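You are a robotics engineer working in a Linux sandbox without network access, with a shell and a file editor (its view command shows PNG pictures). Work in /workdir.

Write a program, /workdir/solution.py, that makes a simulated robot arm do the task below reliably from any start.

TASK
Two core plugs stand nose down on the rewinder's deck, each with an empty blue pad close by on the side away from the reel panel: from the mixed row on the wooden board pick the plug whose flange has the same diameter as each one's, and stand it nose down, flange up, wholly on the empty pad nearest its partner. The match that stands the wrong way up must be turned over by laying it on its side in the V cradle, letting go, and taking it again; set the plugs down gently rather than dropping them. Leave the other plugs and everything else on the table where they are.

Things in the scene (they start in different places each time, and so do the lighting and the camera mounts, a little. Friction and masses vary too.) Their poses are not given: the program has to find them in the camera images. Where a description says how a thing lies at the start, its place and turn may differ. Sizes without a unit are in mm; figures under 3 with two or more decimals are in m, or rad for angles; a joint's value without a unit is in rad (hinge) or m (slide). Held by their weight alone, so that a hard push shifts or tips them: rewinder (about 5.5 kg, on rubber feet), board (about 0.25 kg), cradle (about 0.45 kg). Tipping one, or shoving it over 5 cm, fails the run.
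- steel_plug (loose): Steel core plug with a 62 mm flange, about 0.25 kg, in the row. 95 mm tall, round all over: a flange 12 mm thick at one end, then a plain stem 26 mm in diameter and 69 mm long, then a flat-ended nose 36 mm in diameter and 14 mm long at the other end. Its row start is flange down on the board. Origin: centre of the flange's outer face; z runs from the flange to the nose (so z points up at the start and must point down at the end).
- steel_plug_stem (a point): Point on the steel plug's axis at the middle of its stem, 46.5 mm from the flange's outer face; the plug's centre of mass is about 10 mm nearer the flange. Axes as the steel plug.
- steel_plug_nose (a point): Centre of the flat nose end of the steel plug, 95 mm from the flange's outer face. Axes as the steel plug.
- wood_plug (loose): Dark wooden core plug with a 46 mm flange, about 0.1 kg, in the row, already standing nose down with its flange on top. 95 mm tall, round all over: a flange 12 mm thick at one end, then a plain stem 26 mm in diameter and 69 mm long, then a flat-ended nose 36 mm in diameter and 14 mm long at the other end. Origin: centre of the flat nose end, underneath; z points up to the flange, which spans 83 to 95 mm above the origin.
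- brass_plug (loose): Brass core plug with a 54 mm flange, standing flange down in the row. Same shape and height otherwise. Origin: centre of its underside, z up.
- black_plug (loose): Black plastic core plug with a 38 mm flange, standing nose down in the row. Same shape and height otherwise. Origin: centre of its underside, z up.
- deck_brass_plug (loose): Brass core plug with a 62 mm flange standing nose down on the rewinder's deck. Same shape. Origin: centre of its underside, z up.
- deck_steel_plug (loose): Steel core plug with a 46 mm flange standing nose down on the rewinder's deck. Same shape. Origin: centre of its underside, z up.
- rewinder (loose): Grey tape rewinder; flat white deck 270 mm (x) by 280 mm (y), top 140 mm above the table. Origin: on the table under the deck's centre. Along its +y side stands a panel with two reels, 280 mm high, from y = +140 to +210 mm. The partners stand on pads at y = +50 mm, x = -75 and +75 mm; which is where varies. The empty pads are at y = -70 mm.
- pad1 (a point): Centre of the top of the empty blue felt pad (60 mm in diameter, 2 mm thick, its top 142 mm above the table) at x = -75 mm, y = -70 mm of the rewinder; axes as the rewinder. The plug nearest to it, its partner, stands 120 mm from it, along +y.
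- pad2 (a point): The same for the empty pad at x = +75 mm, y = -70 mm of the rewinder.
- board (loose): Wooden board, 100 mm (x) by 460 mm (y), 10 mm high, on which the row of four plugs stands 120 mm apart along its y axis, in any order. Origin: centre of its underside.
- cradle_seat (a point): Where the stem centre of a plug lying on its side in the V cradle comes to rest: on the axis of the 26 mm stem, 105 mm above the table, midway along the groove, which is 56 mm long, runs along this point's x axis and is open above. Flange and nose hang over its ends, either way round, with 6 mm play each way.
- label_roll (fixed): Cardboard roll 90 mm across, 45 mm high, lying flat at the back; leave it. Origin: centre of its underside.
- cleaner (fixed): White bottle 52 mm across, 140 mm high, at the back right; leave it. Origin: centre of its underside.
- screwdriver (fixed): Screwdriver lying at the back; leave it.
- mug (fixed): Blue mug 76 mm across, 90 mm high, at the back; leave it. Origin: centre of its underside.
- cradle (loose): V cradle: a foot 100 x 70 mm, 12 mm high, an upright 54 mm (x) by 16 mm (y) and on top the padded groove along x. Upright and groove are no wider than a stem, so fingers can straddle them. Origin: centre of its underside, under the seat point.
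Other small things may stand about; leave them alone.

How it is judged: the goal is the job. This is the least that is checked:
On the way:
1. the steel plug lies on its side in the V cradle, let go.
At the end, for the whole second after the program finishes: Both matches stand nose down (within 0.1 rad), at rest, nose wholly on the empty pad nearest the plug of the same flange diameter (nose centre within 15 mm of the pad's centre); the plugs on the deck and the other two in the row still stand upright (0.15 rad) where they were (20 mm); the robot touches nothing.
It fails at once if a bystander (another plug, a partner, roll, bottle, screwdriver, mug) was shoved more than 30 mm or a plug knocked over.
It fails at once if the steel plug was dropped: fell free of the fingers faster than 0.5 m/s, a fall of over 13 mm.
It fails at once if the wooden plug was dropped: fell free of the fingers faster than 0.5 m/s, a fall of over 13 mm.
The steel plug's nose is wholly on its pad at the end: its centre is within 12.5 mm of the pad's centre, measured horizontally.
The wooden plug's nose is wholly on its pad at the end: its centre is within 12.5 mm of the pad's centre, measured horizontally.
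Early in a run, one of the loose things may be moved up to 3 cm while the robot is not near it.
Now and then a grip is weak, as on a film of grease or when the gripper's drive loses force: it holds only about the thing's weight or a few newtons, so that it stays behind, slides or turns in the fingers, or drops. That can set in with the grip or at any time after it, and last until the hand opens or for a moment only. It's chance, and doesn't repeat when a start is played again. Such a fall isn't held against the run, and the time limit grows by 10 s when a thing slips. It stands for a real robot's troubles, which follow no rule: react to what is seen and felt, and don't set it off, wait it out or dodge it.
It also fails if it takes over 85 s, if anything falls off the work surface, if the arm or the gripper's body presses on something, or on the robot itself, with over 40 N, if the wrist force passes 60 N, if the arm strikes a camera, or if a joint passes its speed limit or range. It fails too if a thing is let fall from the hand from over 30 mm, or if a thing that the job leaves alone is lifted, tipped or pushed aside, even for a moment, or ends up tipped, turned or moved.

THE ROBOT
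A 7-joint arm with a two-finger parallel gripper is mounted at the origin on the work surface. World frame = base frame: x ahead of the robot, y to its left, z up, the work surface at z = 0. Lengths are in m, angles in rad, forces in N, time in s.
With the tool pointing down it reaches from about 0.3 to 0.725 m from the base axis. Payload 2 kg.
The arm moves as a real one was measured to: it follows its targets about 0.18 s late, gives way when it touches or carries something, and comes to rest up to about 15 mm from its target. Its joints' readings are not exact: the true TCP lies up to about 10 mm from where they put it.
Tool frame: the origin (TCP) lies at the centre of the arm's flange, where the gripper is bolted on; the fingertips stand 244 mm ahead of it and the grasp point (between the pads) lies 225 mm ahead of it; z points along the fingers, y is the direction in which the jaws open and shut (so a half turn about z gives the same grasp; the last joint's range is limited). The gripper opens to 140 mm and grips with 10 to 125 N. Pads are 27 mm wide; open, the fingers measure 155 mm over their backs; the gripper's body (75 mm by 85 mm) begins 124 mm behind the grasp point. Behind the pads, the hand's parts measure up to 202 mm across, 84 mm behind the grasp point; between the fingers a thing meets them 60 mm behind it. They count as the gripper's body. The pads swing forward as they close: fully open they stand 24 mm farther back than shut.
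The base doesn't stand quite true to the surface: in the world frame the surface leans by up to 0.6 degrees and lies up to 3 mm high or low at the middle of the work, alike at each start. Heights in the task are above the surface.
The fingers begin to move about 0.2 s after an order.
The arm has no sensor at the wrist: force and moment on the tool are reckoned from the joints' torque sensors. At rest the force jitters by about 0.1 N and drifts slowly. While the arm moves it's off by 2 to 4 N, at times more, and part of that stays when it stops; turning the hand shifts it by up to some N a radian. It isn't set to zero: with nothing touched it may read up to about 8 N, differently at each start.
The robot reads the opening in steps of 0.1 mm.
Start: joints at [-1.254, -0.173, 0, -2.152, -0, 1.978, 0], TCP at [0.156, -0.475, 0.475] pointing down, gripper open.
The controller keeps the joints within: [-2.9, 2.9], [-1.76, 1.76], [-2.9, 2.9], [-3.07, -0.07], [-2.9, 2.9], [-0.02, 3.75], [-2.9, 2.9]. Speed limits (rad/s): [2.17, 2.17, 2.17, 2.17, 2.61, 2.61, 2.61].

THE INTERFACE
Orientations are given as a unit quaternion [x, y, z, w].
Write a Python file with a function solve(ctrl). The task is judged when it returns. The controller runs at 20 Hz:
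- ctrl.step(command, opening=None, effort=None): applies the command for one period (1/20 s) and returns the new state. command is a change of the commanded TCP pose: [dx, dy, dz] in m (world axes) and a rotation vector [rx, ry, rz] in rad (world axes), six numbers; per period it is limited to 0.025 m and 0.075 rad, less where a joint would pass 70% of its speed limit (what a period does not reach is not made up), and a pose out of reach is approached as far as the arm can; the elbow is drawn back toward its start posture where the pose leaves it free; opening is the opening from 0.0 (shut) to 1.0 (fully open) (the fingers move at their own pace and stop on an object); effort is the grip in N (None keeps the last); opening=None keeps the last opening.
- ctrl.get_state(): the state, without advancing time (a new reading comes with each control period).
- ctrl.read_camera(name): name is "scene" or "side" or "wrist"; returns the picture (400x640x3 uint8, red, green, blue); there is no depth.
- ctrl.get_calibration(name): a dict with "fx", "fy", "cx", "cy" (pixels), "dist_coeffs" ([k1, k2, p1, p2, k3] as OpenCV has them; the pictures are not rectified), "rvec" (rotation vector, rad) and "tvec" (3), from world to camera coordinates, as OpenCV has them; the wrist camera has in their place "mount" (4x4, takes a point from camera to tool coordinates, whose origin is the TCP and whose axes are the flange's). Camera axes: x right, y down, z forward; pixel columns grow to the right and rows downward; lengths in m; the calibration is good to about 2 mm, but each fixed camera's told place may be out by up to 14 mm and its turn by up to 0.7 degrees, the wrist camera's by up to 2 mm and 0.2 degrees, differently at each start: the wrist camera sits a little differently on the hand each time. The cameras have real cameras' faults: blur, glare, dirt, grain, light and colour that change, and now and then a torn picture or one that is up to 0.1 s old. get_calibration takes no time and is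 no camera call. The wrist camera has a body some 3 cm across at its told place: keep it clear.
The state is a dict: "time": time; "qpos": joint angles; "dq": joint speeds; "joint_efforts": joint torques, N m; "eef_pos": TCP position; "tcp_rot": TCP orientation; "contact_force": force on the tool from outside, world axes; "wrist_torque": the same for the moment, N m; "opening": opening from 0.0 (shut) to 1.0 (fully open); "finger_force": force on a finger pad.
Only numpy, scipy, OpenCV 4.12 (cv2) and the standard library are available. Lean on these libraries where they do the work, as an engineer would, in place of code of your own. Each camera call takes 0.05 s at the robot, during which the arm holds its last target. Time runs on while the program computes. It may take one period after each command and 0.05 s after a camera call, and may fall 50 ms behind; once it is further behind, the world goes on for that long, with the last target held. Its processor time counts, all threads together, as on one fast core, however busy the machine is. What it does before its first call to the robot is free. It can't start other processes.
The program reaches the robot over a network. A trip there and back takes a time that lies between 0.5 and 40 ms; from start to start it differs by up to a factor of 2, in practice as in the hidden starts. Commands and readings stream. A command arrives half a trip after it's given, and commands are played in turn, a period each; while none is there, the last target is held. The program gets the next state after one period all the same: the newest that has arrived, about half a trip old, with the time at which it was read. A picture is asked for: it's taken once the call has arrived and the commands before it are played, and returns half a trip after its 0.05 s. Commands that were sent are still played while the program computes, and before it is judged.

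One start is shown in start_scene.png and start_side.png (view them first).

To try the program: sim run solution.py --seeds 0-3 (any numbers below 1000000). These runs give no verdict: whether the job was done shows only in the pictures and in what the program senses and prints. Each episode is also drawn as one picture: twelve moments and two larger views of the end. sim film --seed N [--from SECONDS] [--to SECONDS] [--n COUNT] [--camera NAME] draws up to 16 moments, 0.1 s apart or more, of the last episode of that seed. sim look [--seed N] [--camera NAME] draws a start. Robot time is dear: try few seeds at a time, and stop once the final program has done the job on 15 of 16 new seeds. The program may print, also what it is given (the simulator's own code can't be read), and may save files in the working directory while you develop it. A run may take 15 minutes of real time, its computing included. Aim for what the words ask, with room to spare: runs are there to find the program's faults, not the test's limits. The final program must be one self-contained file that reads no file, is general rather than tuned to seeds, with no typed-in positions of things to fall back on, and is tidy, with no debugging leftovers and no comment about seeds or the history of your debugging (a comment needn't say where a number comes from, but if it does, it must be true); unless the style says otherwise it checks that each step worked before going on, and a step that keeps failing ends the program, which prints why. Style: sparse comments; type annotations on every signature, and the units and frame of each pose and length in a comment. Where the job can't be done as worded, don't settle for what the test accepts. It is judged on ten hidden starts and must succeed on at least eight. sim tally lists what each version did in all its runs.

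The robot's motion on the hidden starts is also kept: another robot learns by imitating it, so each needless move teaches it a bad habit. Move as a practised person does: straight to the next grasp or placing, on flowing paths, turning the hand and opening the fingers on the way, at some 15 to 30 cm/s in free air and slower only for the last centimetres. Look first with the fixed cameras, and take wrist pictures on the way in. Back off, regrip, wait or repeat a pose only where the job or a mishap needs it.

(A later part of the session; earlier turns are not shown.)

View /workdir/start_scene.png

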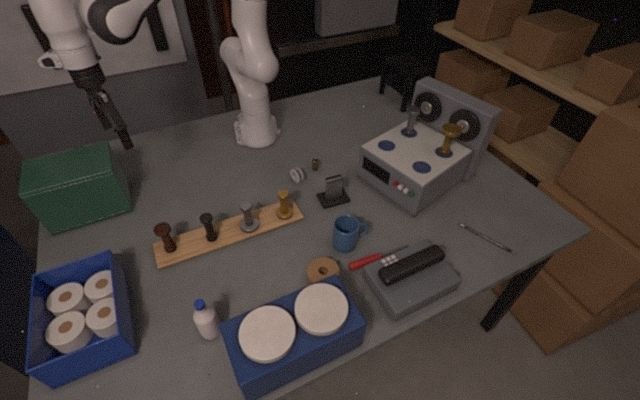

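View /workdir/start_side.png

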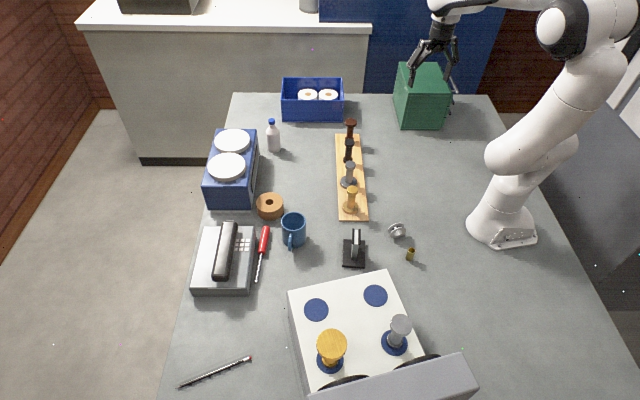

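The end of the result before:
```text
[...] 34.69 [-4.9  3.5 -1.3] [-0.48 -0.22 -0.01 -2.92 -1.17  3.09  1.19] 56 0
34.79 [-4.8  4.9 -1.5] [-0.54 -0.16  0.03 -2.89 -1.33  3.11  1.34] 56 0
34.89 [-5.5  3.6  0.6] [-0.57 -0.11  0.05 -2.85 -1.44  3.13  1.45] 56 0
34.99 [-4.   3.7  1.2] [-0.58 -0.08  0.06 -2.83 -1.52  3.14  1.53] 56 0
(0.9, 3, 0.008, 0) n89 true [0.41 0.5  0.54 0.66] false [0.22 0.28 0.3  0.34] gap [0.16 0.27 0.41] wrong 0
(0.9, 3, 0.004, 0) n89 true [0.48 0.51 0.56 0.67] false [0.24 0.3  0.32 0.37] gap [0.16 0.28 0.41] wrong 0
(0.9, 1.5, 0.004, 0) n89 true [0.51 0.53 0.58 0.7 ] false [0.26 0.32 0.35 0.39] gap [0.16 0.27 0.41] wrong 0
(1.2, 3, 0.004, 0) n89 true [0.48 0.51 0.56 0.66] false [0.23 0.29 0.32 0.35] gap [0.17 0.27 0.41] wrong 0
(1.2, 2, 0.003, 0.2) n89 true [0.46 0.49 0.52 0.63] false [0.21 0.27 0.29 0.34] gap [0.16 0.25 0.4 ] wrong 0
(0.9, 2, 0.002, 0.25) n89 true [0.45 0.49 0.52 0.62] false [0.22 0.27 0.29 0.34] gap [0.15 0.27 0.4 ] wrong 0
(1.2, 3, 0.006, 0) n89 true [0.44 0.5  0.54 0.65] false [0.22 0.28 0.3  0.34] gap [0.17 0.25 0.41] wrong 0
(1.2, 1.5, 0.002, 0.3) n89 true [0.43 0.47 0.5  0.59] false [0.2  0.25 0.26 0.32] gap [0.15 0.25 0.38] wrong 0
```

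```bash
cd /workdir && cat p1_vision.py
```

```bash
cd /workdir && sed -n 1,330p p2_task.py
```

```bash
cd /workdir && sed -n 331,800p p2_task.py
```

```bash
cd /workdir && cat dbg.py sw.py t1.py brief.py drop.py; ls; ls k d | head -80
```

```text
"""Stand the two matching core plugs nose down on the pads beside their partners.

Lengths are in m, angles in rad, forces in N, times in s. A pose is a 4x4 matrix from a
thing's own frame to the world frame, unless a comment names another frame.
"""
from __future__ import annotations

import itertools
from collections.abc import Callable, Iterable, Sequence
from dataclasses import dataclass
from functools import cached_property
from typing import Any

import cv2
import numpy as np
from scipy.optimize import linear_sum_assignment
from scipy.spatial.transform import Rotation

Array = np.ndarray
Outline = tuple[Array, Array]  # points (m) on visible edges and their unit tangents
Shape = Callable[[Array], Outline]  # eye point -> outline, both in the thing's frame

# Plug frame: origin on the flange's outer face, z towards the nose. Lengths in m.
PLUG_LENGTH, FLANGE_END, NOSE_START, STEM_MIDDLE = 0.095, 0.012, 0.083, 0.0465
STEM_RADIUS, NOSE_RADIUS = 0.013, 0.018
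# Board, rewinder and cradle frames: origin on the table, z up. Lengths in m.
BOARD_WIDTH, BOARD_LENGTH, BOARD_TOP = 0.100, 0.460, 0.010
SLOTS = (-0.18, -0.06, 0.06, 0.18)
DECK = np.array([0.135, 0.140, 0.140])  # half width, half depth, height
PAD_RADIUS, PAD_TOP = 0.030, 0.142
PAD_XS, EMPTY_PAD_Y, PARTNER_Y = (-0.075, 0.075), -0.070, 0.050
SEAT_HEIGHT, GROOVE_FLOOR, RAIL_HEIGHT, FOOT_TOP = 0.105, 0.092, 0.096, 0.012
# Tool frame, m.
GRASP_POINT = np.array([0.0, 0.0, 0.225])
FINGERTIP, FULL_OPENING = 0.244, 0.140
# Part of the table that is searched: world x and y ranges, m.
WORK_X, WORK_Y = (0.25, 0.75), (-0.65, 0.65)
UP = np.array([0.0, 0.0, 1.0])


class StepFailed(Exception):
    """A step did not work and cannot be made good."""


# ---------------------------------------------------------------- geometry

def rigid(rotation: Rotation, position: Array | Sequence[float]) -> Array:
    """Pose with a rotation at a position (m)."""
    pose = np.eye(4)
    pose[:3, :3], pose[:3, 3] = rotation.as_matrix(), position
    return pose


def make_pose(position: Sequence[float], yaw: float = 0.0, pitch: float = 0.0) -> Array:
    """Pose at a position (m); z leans by pitch from straight up towards the heading yaw."""
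    return rigid(Rotation.from_euler("ZY", [yaw, pitch]), position)


def transform(pose: Array, points: Array | Sequence[float]) -> Array:
    return np.asarray(points) @ pose[:3, :3].T + pose[:3, 3]


def wrap(angle: float, centre: float = 0.0, period: float = 2 * np.pi) -> float:
    """The equivalent of an angle that lies nearest to centre."""
    return (angle - centre + period / 2) % period - period / 2 + centre


def heading(vector: Array) -> float:
    return float(np.arctan2(vector[1], vector[0]))


def corners(low: Sequence[float], high: Sequence[float]) -> Array:
    return np.array(list(itertools.product(*zip(low, high))))


def join(parts: Iterable[Outline]) -> Outline:
    points, tangents = zip(*parts)
    return np.vstack(points), np.vstack(tangents)


def line(start: Sequence[float], end: Sequence[float], count: int) -> Outline:
    span = np.subtract(end, start)
    points = start + np.outer((np.arange(count) + 0.5) / count, span)
    return points, np.tile(span / np.linalg.norm(span), (count, 1))


def circle(radius: float, centre: Sequence[float], count: int = 36) -> Outline:
    angle = np.linspace(0, 2 * np.pi, count, endpoint=False)
    cos, sin, zero = np.cos(angle), np.sin(angle), np.zeros(count)
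    return centre + radius * np.c_[cos, sin, zero], np.c_[-sin, cos, zero]


def rectangle(half_x: float, half_y: float, z: float, counts: tuple[int, int]) -> Outline:
    return join(edge for s in (-1, 1) for edge in (
        line((-half_x, s * half_y, z), (half_x, s * half_y, z), counts[0]),
        line((s * half_x, -half_y, z), (s * half_x, half_y, z), counts[1])))


def behind_cylinder(points: Array, eye: Array, radius: float, low: float, high: float) -> Array:
    """Which points a cylinder about the z axis, from low to high, hides from the eye."""
    ray = eye - points + 1e-9
    ends = (np.array([[low + 2e-4], [high - 2e-4]]) - points[:, 2]) / ray[:, 2]
    enter, leave = np.maximum(ends.min(0), 0), np.minimum(ends.max(0), 1)
    nearest = -np.sum(points[:, :2] * ray[:, :2], 1) / np.sum(ray[:, :2] ** 2, 1)
    closest = points[:, :2] + np.clip(nearest, enter, leave)[:, None] * ray[:, :2]
    return (enter < leave) & (np.linalg.norm(closest, axis=1) < radius - 2e-4)


@dataclass(frozen=True)
class Plug:
    name: str
    flange: float  # diameter, m
    starts_nose_up: bool

    @property
    def cylinders(self) -> list[tuple[float, float, float]]:
        """Radius, start and end along z (m, plug frame) of flange, stem and nose."""
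        return [(self.flange / 2, 0.0, FLANGE_END), (STEM_RADIUS, FLANGE_END, NOSE_START),
                (NOSE_RADIUS, NOSE_START, PLUG_LENGTH)]

    def outline(self, eye: Array) -> Outline:
        parts = []
        for radius, low, high in self.cylinders:
            if radius > STEM_RADIUS:
                parts += [circle(radius, (0, 0, z), int(1500 * radius)) for z in (low, high)]
            spread = np.arccos(min(radius / max(np.hypot(*eye[:2]), 1e-6), 1.0))
            for angle in (heading(eye) - spread, heading(eye) + spread):
                x, y = radius * np.cos(angle), radius * np.sin(angle)
                parts.append(line((x, y, low), (x, y, high), int(250 * (high - low))))
        points, tangents = join(parts)
        hidden = np.any([behind_cylinder(points, eye, *part) for part in self.cylinders], 0)
        return points[~hidden], tangents[~hidden]

    def solids(self, pose: Array) -> list[Array]:
        """Corner points (m, the pose's outer frame) of the plug's convex parts."""
        return [transform(pose, np.vstack([circle(r, (0, 0, z), 16)[0] for z in (low, high)]))
                for r, low, high in self.cylinders]


STEEL, WOOD = Plug("steel plug", 0.062, True), Plug("wooden plug", 0.046, False)
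BRASS, BLACK = Plug("brass plug", 0.054, True), Plug("black plug", 0.038, False)


def standing(foot: Array, nose_up: bool) -> Array:
    """Pose of a plug that stands on a world point (m)."""
    return make_pose(foot) if nose_up else make_pose(foot + PLUG_LENGTH * UP, 0.0, np.pi)


def board_outline(eye: Array) -> Outline:
    return rectangle(BOARD_WIDTH / 2, BOARD_LENGTH / 2, BOARD_TOP, (12, 40))


def pads_outline(eye: Array) -> Outline:
    parts = []
    for x in PAD_XS:
        parts.append(circle(PAD_RADIUS, (x, EMPTY_PAD_Y, PAD_TOP), 48))
        centre = np.array([x, PARTNER_Y, PAD_TOP])
        points, tangents = circle(PAD_RADIUS, centre, 32)
        free = ~behind_cylinder(points - centre, eye - centre, NOSE_RADIUS, 0.0, PLUG_LENGTH)
        parts.append((points[free], tangents[free]))
    return join(parts)


def cradle_outline(eye: Array) -> Outline:
    parts = [rectangle(0.027, 0.0063, GROOVE_FLOOR, (16, 5))]
    for s in (-1, 1):
        parts.append(line((-0.028, s * 0.0128, RAIL_HEIGHT), (0.028, s * 0.0128, RAIL_HEIGHT), 16))
        parts += [line((x, s * 0.007, GROOVE_FLOOR), (x, s * 0.012, RAIL_HEIGHT), 2)
                  for x in (-0.028, 0.028)]
    points, tangents = rectangle(0.050, 0.035, FOOT_TOP, (16, 12))
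    hidden = np.any([behind_cylinder(points - (x, 0, 0), eye - (x, 0, 0), 0.014, FOOT_TOP, 0.1)
                     for x in (-0.018, 0.0, 0.018)], 0)
    return join(parts + [(points[~hidden], tangents[~hidden])])


def finger_solids(opening: float) -> list[Array]:
    """Corner points (m, tool frame) of pads and links at an opening (m)."""
    tip, inner = FINGERTIP - 0.024 * (opening / FULL_OPENING) ** 2, opening / 2
    parts = [corners((-0.0135, inner, tip - back - 0.022), (0.0135, inner + 0.009, tip - back))
             for back in (0.0, 0.022, 0.044)]
    for knuckle, root in ((inner + 0.012, 0.009 + 0.53 * inner), (inner + 0.025, 0.036 + 0.42 * inner)):
        parts.append(np.vstack([
            corners((-0.017, knuckle - 0.008, tip - 0.085), (0.017, knuckle + 0.008, tip - 0.072)),
            corners((-0.017, root - 0.005, 0.105), (0.017, root + 0.009, 0.115))]))
    return parts + [part * (1, -1, 1) for part in parts]


# ---------------------------------------------------------------- fitting outlines to pictures

class View:
    """A rectified picture, its camera's pose, and convex solids that hide parts of it."""

    def __init__(self, image: Array, calibration: dict[str, Any], pose: Array,
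                 solids: Sequence[Array] = ()) -> None:
        self.matrix = np.array([[calibration["fx"], 0, calibration["cx"]],
                                [0, calibration["fy"], calibration["cy"]], [0, 0, 1]])
        self.image = image.astype(np.float32)
        if np.any(calibration["dist_coeffs"]):
            self.image = cv2.undistort(self.image, self.matrix, calibration["dist_coeffs"])
        self.place(pose, solids)

    def place(self, pose: Array, solids: Sequence[Array] = ()) -> None:
        """Set the camera's pose and the solids (m), both in the frame that fits will use."""
        self.pose, self.eye = pose, pose[:3, 3]
        self.projection = self.matrix @ np.linalg.inv(pose)[:3]
        self.free_depth = np.zeros(self.image.shape[:2], np.float32)
        self.free_depth[3:-3, 3:-3] = 1e3
        projected = [self.project(solid) for solid in solids]
        for pixels, depth in sorted(projected, key=lambda item: -item[1].mean()):
            if depth.min() > 0.02:
                hull = cv2.convexHull(np.round(pixels).astype(np.int32))
                cv2.fillConvexPoly(self.free_depth, hull, float(depth.mean()))
                cv2.polylines(self.free_depth, [hull], True, float(depth.mean()), 7)

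    def project(self, points: Array) -> tuple[Array, Array]:
        """Pixels and depths (m) of points."""
        scaled = points @ self.projection[:, :3].T + self.projection[:, 3]
        return scaled[..., :2] / scaled[..., 2:], scaled[..., 2]

    def visible(self, pixels: Array, depth: Array) -> Array:
        return sample(self.free_depth, pixels, cv2.INTER_NEAREST) > depth

    @cached_property
    def tensor(self) -> Array:
        """Colour structure tensor (xx, xy, yy), scaled so that a faint edge is about 1."""
        smooth = cv2.GaussianBlur(self.image, (0, 0), 0.9)
        dx, dy = (cv2.Sobel(smooth, cv2.CV_32F, *order, scale=1 / 8) for order in ((1, 0), (0, 1)))
        add = np.ones((1, 3), np.float32)
        xx, xy, yy = (cv2.transform(product, add) for product in (dx * dx, dx * dy, dy * dy))
        light = cv2.blur(cv2.transform(smooth, add), (25, 25))
        faint = 3 * np.median((xx + yy)[::7, ::7]) + (0.008 * light) ** 2 + 0.05
        return cv2.merge([xx / faint, xy / faint, yy / faint])

    @cached_property
    def wide_tensor(self) -> Array:
        trace = self.tensor[..., 0] + self.tensor[..., 2]
        return cv2.GaussianBlur(self.tensor * cv2.merge([9 / (9 + trace)] * 3), (0, 0), 1.0)

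    def edges(self, shape: Shape, pose: Array) -> tuple[Array, Array]:
        """Points (m) of a shape's outline at a pose, and their unit normals in the picture."""
        points, tangents = shape(transform(np.linalg.inv(pose), self.eye))
        points, ahead = transform(pose, points), transform(pose, points + 1e-4 * tangents)
        along = self.project(ahead)[0] - self.project(points)[0]
        along /= np.linalg.norm(along, axis=1, keepdims=True) + 1e-12
        return points, np.c_[-along[:, 1], along[:, 0]].astype(np.float32)

    def from_above(self, height: float, step: float) -> tuple[Array, Array]:
        """The work area as a map of the level plane at a height (m): colours, world points."""
        x, y = np.meshgrid(np.arange(*WORK_X, step), np.arange(*WORK_Y, step))
        points = np.dstack([x, y, np.full_like(x, height)])
        colours = cv2.remap(self.image, self.project(points)[0].astype(np.float32), None,
                            cv2.INTER_LINEAR, borderMode=cv2.BORDER_REPLICATE)
        return colours, points


def sample(image: Array, pixels: Array, method: int = cv2.INTER_LINEAR) -> Array:
    grid = pixels.astype(np.float32, copy=False).reshape(-1, *pixels.shape[-2:])
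    return cv2.remap(image, grid, None, method).reshape(pixels.shape[:-1] + image.shape[2:])


def edge_strength(tensor: Array, pixels: Array, normals: Array) -> Array:
    """How much more the picture changes across an edge than along it."""
    values = sample(tensor, pixels)
    xx, xy, yy, nx, ny = (*np.moveaxis(values, -1, 0), *normals.T)
    across = np.maximum(xx * nx ** 2 + xy * (2 * nx * ny) + yy * ny ** 2, 0)
    return np.maximum(np.sqrt(across) - np.sqrt(np.maximum(xx + yy - across, 0)), 0)


@dataclass
class Fit:
    pose: Array
    support: float  # share of the unhidden outline that lies on edges in the picture
    seen: float  # share of the outline that is not hidden

    @property
    def merit(self) -> float:
        return (self.support - 0.2) * np.sqrt(self.seen)


def refine(view: View, shape: Shape, start: Array, slack: Sequence[float]) -> Fit:
    """Pull an outline onto the nearest edges.

    slack: how far the start may be off along (m) and about (rad) the view frame's axes.
    """
    pose, moved = start.copy(), np.zeros(6)
    stiffness = np.diag(1 / np.maximum(slack, 1e-6) ** 2)
    offsets = np.arange(-8.0, 9.0)
    support = seen = 0.0
    for reach in (4.0, 3.0, 2.0, 1.5, 1.2, 1.0, 1.0):  # pixels
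        points, normals = view.edges(shape, pose)
        pixels, depth = view.project(points)
        shown = view.visible(pixels, depth)
        if shown.sum() < 12:
            return Fit(pose, 0.0, 0.0)
        points, normals, pixels, depth = (a[shown] for a in (points, normals, pixels, depth))
        profile = edge_strength(view.tensor, pixels + offsets[:, None, None] * normals, normals)
        before, here, after = profile[:-2], profile[1:-1], profile[2:]
        peak = (here >= before) & (here > after)
        miss = offsets[1:-1, None] + peak * (after - before) / np.maximum(
            2 * (2 * here - before - after), 1e-6)
        worth = peak * here ** 2 / (here ** 2 + 1) * np.exp(-0.5 * (miss / (1.3 * reach)) ** 2)
        best = (np.argmax(worth * here ** 0.25, 0), np.arange(len(points)))
        miss, weight = miss[best], worth[best]
        support, seen = float(weight.mean()), float(shown.mean())

        rows = view.projection[:, :3]
        pull = (normals @ rows[:2] - np.outer(np.sum(normals * pixels, 1), rows[2])) / depth[:, None]
        jacobian = np.c_[pull, np.cross(points - pose[:3, 3], pull)]
        weighted = jacobian.T * (weight / 4)
        step = np.linalg.solve(weighted @ jacobian + stiffness, weighted @ miss - stiffness @ moved)
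        moved += step
        pose[:3, 3] += step[:3]
        pose[:3, :3] = Rotation.from_rotvec(step[3:]).as_matrix() @ pose[:3, :3]
    return Fit(pose, support, seen)


def grid(reach: float, step: float, axes: tuple[int, int] = (0, 1)) -> Array:
    """Shifts (m) that fill a disc in the plane of two axes."""
    ticks = step * np.arange(-round(reach / step), round(reach / step) + 1)
    pairs = np.dstack(np.meshgrid(ticks, ticks)).reshape(-1, 2)
    return pairs[np.hypot(*pairs.T) <= reach + 1e-9] @ np.eye(3)[list(axes)]


def candidates(view: View, shape: Shape, starts: Sequence[Array], shifts: Array, count: int) -> list[Array]:
    """Try each start pose at each shift (m); the poses whose outlines lie best on edges."""
    trials = []
    moves = (shifts @ view.projection[:, :3].T).astype(np.float32)
    for start in starts:
        points, normals = (a[::2] for a in view.edges(shape, start))
        base = (points @ view.projection[:, :3].T + view.projection[:, 3]).astype(np.float32)
        u, v, depth = (moves[:, k, None] + base[:, k] for k in range(3))
        pixels = cv2.merge([u / depth, v / depth])
        shown = view.visible(pixels, depth)
        gain = (edge_strength(view.wide_tensor, pixels, normals) - 0.4) * shown
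        score = gain.sum(1) / np.sqrt((shown.sum(1) + 1) * len(points))
        for _ in range(min(count, 6)):
            best = np.argmax(score)
            trials.append((score[best], make_pose(shifts[best]) @ start))
            score[np.linalg.norm(shifts - shifts[best], axis=1) < 0.006] = -np.inf
    return [pose for _, pose in sorted(trials, key=lambda trial: -trial[0])[:count]]


def search(view: View, shape: Shape, starts: Sequence[Array], shifts: Array,
           slack: Sequence[float], count: int = 3) -> Fit:
    """The best fit among the most promising of the start poses, each tried at each shift (m)."""
    return max((refine(view, shape, pose, slack) for pose in candidates(view, shape, starts, shifts, count)),
               key=lambda fit: fit.merit)


def turned(pose: Array, angles: Iterable[float]) -> list[Array]:
    """The pose turned about its own z axis by each angle."""
    return [pose @ make_pose((0, 0, 0), angle) for angle in angles]


# ---------------------------------------------------------------- the survey with the fixed cameras

ON_TABLE = (0.02, 0.02, 0.0, 0.0, 0.0, 0.2)  # slack (m, rad) of a thing that slides and turns


def box_kernel(half_x: float, half_y: float, yaw: float, step: float, size: float,
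               offset: tuple[float, float] = (0.0, 0.0)) -> Array:
    """Averaging kernel over a turned, offset box for a map with cells of step; all in m."""
    ticks = step * np.arange(-round(size / step), round(size / step) + 1)
    x, y = np.meshgrid(ticks, ticks)
    along = x * np.cos(yaw) + y * np.sin(yaw) - offset[0]
    across = y * np.cos(yaw) - x * np.sin(yaw) - offset[1]
    kernel = (np.clip((half_x - abs(along)) / step + 0.5, 0, 1)
              * np.clip((half_y - abs(across)) / step + 0.5, 0, 1))
    return (kernel / kernel.sum()).astype(np.float32)


def find_board(view: View) -> Fit:
    step = 0.008
    colours, points = view.from_above(BOARD_TOP, step)
    warmth = np.log((colours[..., 0] + 4) / (colours[..., 2] + 4))
    warmth = np.clip(warmth - np.median(warmth), 0, 0.4)
    best = (-np.inf, np.eye(4))
    for yaw in np.arange(-np.pi / 2, np.pi / 2, 0.06):
        kernel = (box_kernel(BOARD_WIDTH / 2, BOARD_LENGTH / 2, yaw, step, 0.27)
                  - box_kernel(BOARD_WIDTH / 2 + 0.02, BOARD_LENGTH / 2 + 0.03, yaw, step, 0.27))
        response = cv2.filter2D(warmth, -1, kernel, borderType=cv2.BORDER_CONSTANT)
        _, score, _, (column, row) = cv2.minMaxLoc(response)
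        if score > best[0]:
            best = (score, make_pose(points[row, column] * (1, 1, 0), yaw))
    return search(view, board_outline, turned(best[1], (-0.03, 0.0, 0.03)), grid(0.02, 0.003), ON_TABLE)


def patch_colour(view: View, centre: Array) -> Array:
    """Median colour of a small level patch about a world point (m)."""
    return np.median(sample(view.image, view.project(centre + grid(0.011, 0.003))[0]), 0)


def find_row(views: Sequence[View]) -> dict[Plug, Array]:
    """Poses of the four plugs on the board, told apart by outline and by colour."""
    plugs = (STEEL, WOOD, BRASS, BLACK)
    scores, feet = np.zeros((len(plugs), len(SLOTS))), []
    for view in views:
        board = find_board(view)
        if board.support < 0.4:
            continue
        slots = transform(board.pose, [(0, y, BOARD_TOP) for y in SLOTS])
        feet.append(slots)
        for (i, plug), (j, foot) in itertools.product(enumerate(plugs), enumerate(slots)):
            scores[i, j] += refine(view, plug.outline, standing(foot, plug.starts_nose_up),
                                   (0.003, 0.003, 0, 0, 0, 0)).support
        tops = np.log([patch_colour(view, foot + PLUG_LENGTH * UP) + 3 for foot in slots])
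        tops -= np.median(tops, 0)
        light, yellow, red = tops.mean(1), tops[:, 1] - tops[:, 2], tops[:, 0] - tops[:, 1]
        light = np.clip(light, -0.5, 0.5)
        scores += 0.5 * np.array([light - yellow, 2 * red - light, light + yellow, -2 * red - light])
    if not feet:
        raise StepFailed("the fixed cameras do not show the board")
    order = linear_sum_assignment(scores, maximize=True)[1]
    return {plug: standing(np.mean(feet, 0)[j], plug.starts_nose_up) for plug, j in zip(plugs, order)}


def find_rewinder(view: View) -> tuple[Array, dict[Plug, float]]:
    """The rewinder's pose, and for each match the x (m, rewinder frame) of its pad."""
    step = 0.004
    colours, points = view.from_above(PAD_TOP, step)
    shade = np.log(colours[..., 0] + colours[..., 1] + 8)
    disc, ring = (cv2.getStructuringElement(cv2.MORPH_ELLIPSE, (n, n)) for n in (11, 21))
    ring[1:-1, 1:-1] -= cv2.getStructuringElement(cv2.MORPH_ELLIPSE, (19, 19))
    shade = cv2.GaussianBlur(shade, (0, 0), 0.8)
    contrast = cv2.filter2D(shade, -1, ring / ring.sum()) - cv2.dilate(shade, disc)
    rows, columns = np.nonzero(contrast == cv2.dilate(contrast, ring | 1))
    discs = points[rows, columns][np.argsort(-contrast[rows, columns])[:8]] * (1, 1, 0)
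    fits = []
    for first, second in itertools.permutations(discs, 2):
        if abs(np.linalg.norm(second - first) - (PAD_XS[1] - PAD_XS[0])) < 0.015:
            pose = make_pose((first + second) / 2, heading(second - first))
            start = pose @ make_pose((0, -EMPTY_PAD_Y, 0))
            fits.append(search(view, pads_outline, turned(start, (-0.04, 0.0, 0.04)),
                               grid(0.008, 0.002), ON_TABLE, 1))
    best = max(fits, key=lambda fit: fit.merit, default=None)
    if best is None or best.support < 0.5:
        raise StepFailed("the fixed cameras do not show the rewinder's pads")

    def partner_support(plug: Plug, x: float) -> float:
        pose = standing(transform(best.pose, (x, PARTNER_Y, PAD_TOP)), False)
        return refine(view, plug.outline, pose, (0.003, 0.003, 0, 0, 0, 0)).support

    pairings = [dict(zip((STEEL, WOOD), xs)) for xs in itertools.permutations(PAD_XS)]
    return best.pose, max(pairings, key=lambda p: sum(partner_support(*item) for item in p.items()))


def find_cradle(view: View, rewinder: Array) -> Array:
    """The cradle's pose, from the light strip between the groove's two dark rails."""
    view.place(view.pose, [transform(rewinder, corners(-DECK * (1, 1, 0), DECK))])
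    step = 0.002
    colours, points = view.from_above(GROOVE_FLOOR, step)
    shade = np.log(colours.sum(2) + 20)
    best, best_yaw = np.full(shade.shape, -np.inf, np.float32), np.zeros(shade.shape)
    for yaw in np.arange(0, np.pi, np.pi / 18):
        band = cv2.filter2D(shade, -1, box_kernel(0.022, 0.002, yaw, step, 0.024))
        left, left_rail, right_rail, right = (
            cv2.warpAffine(band, np.float32([[1, 0, -y * np.sin(yaw) / step], [0, 1, y * np.cos(yaw) / step]]),
                           band.shape[::-1], borderMode=cv2.BORDER_REPLICATE)
            for y in (-0.018, -0.0095, 0.0095, 0.018))
        score = (band - np.maximum(left_rail, right_rail)
                 + 0.5 * np.minimum(np.minimum(left - left_rail, right - right_rail), 0.3))
        best_yaw[score > best] = yaw
        best = np.maximum(best, score)
    rows, columns = np.nonzero(best == cv2.dilate(best, np.ones((21, 21))))
    fits = []
    for k in np.argsort(-best[rows, columns])[:4]:
        cell = rows[k], columns[k]
        start = make_pose(points[cell] * (1, 1, 0), best_yaw[cell])
        fit = search(view, cradle_outline, turned(start, (-0.08, 0.0, 0.08)), grid(0.012, 0.002), ON_TABLE, 2)
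        fits.append((fit.support + 0.3 * best[cell], fit))
    fit = max(fits, key=lambda item: item[0])[1]
    if fit.support < 0.35:
        raise StepFailed("the fixed cameras do not show the cradle")
    return fit.pose
```

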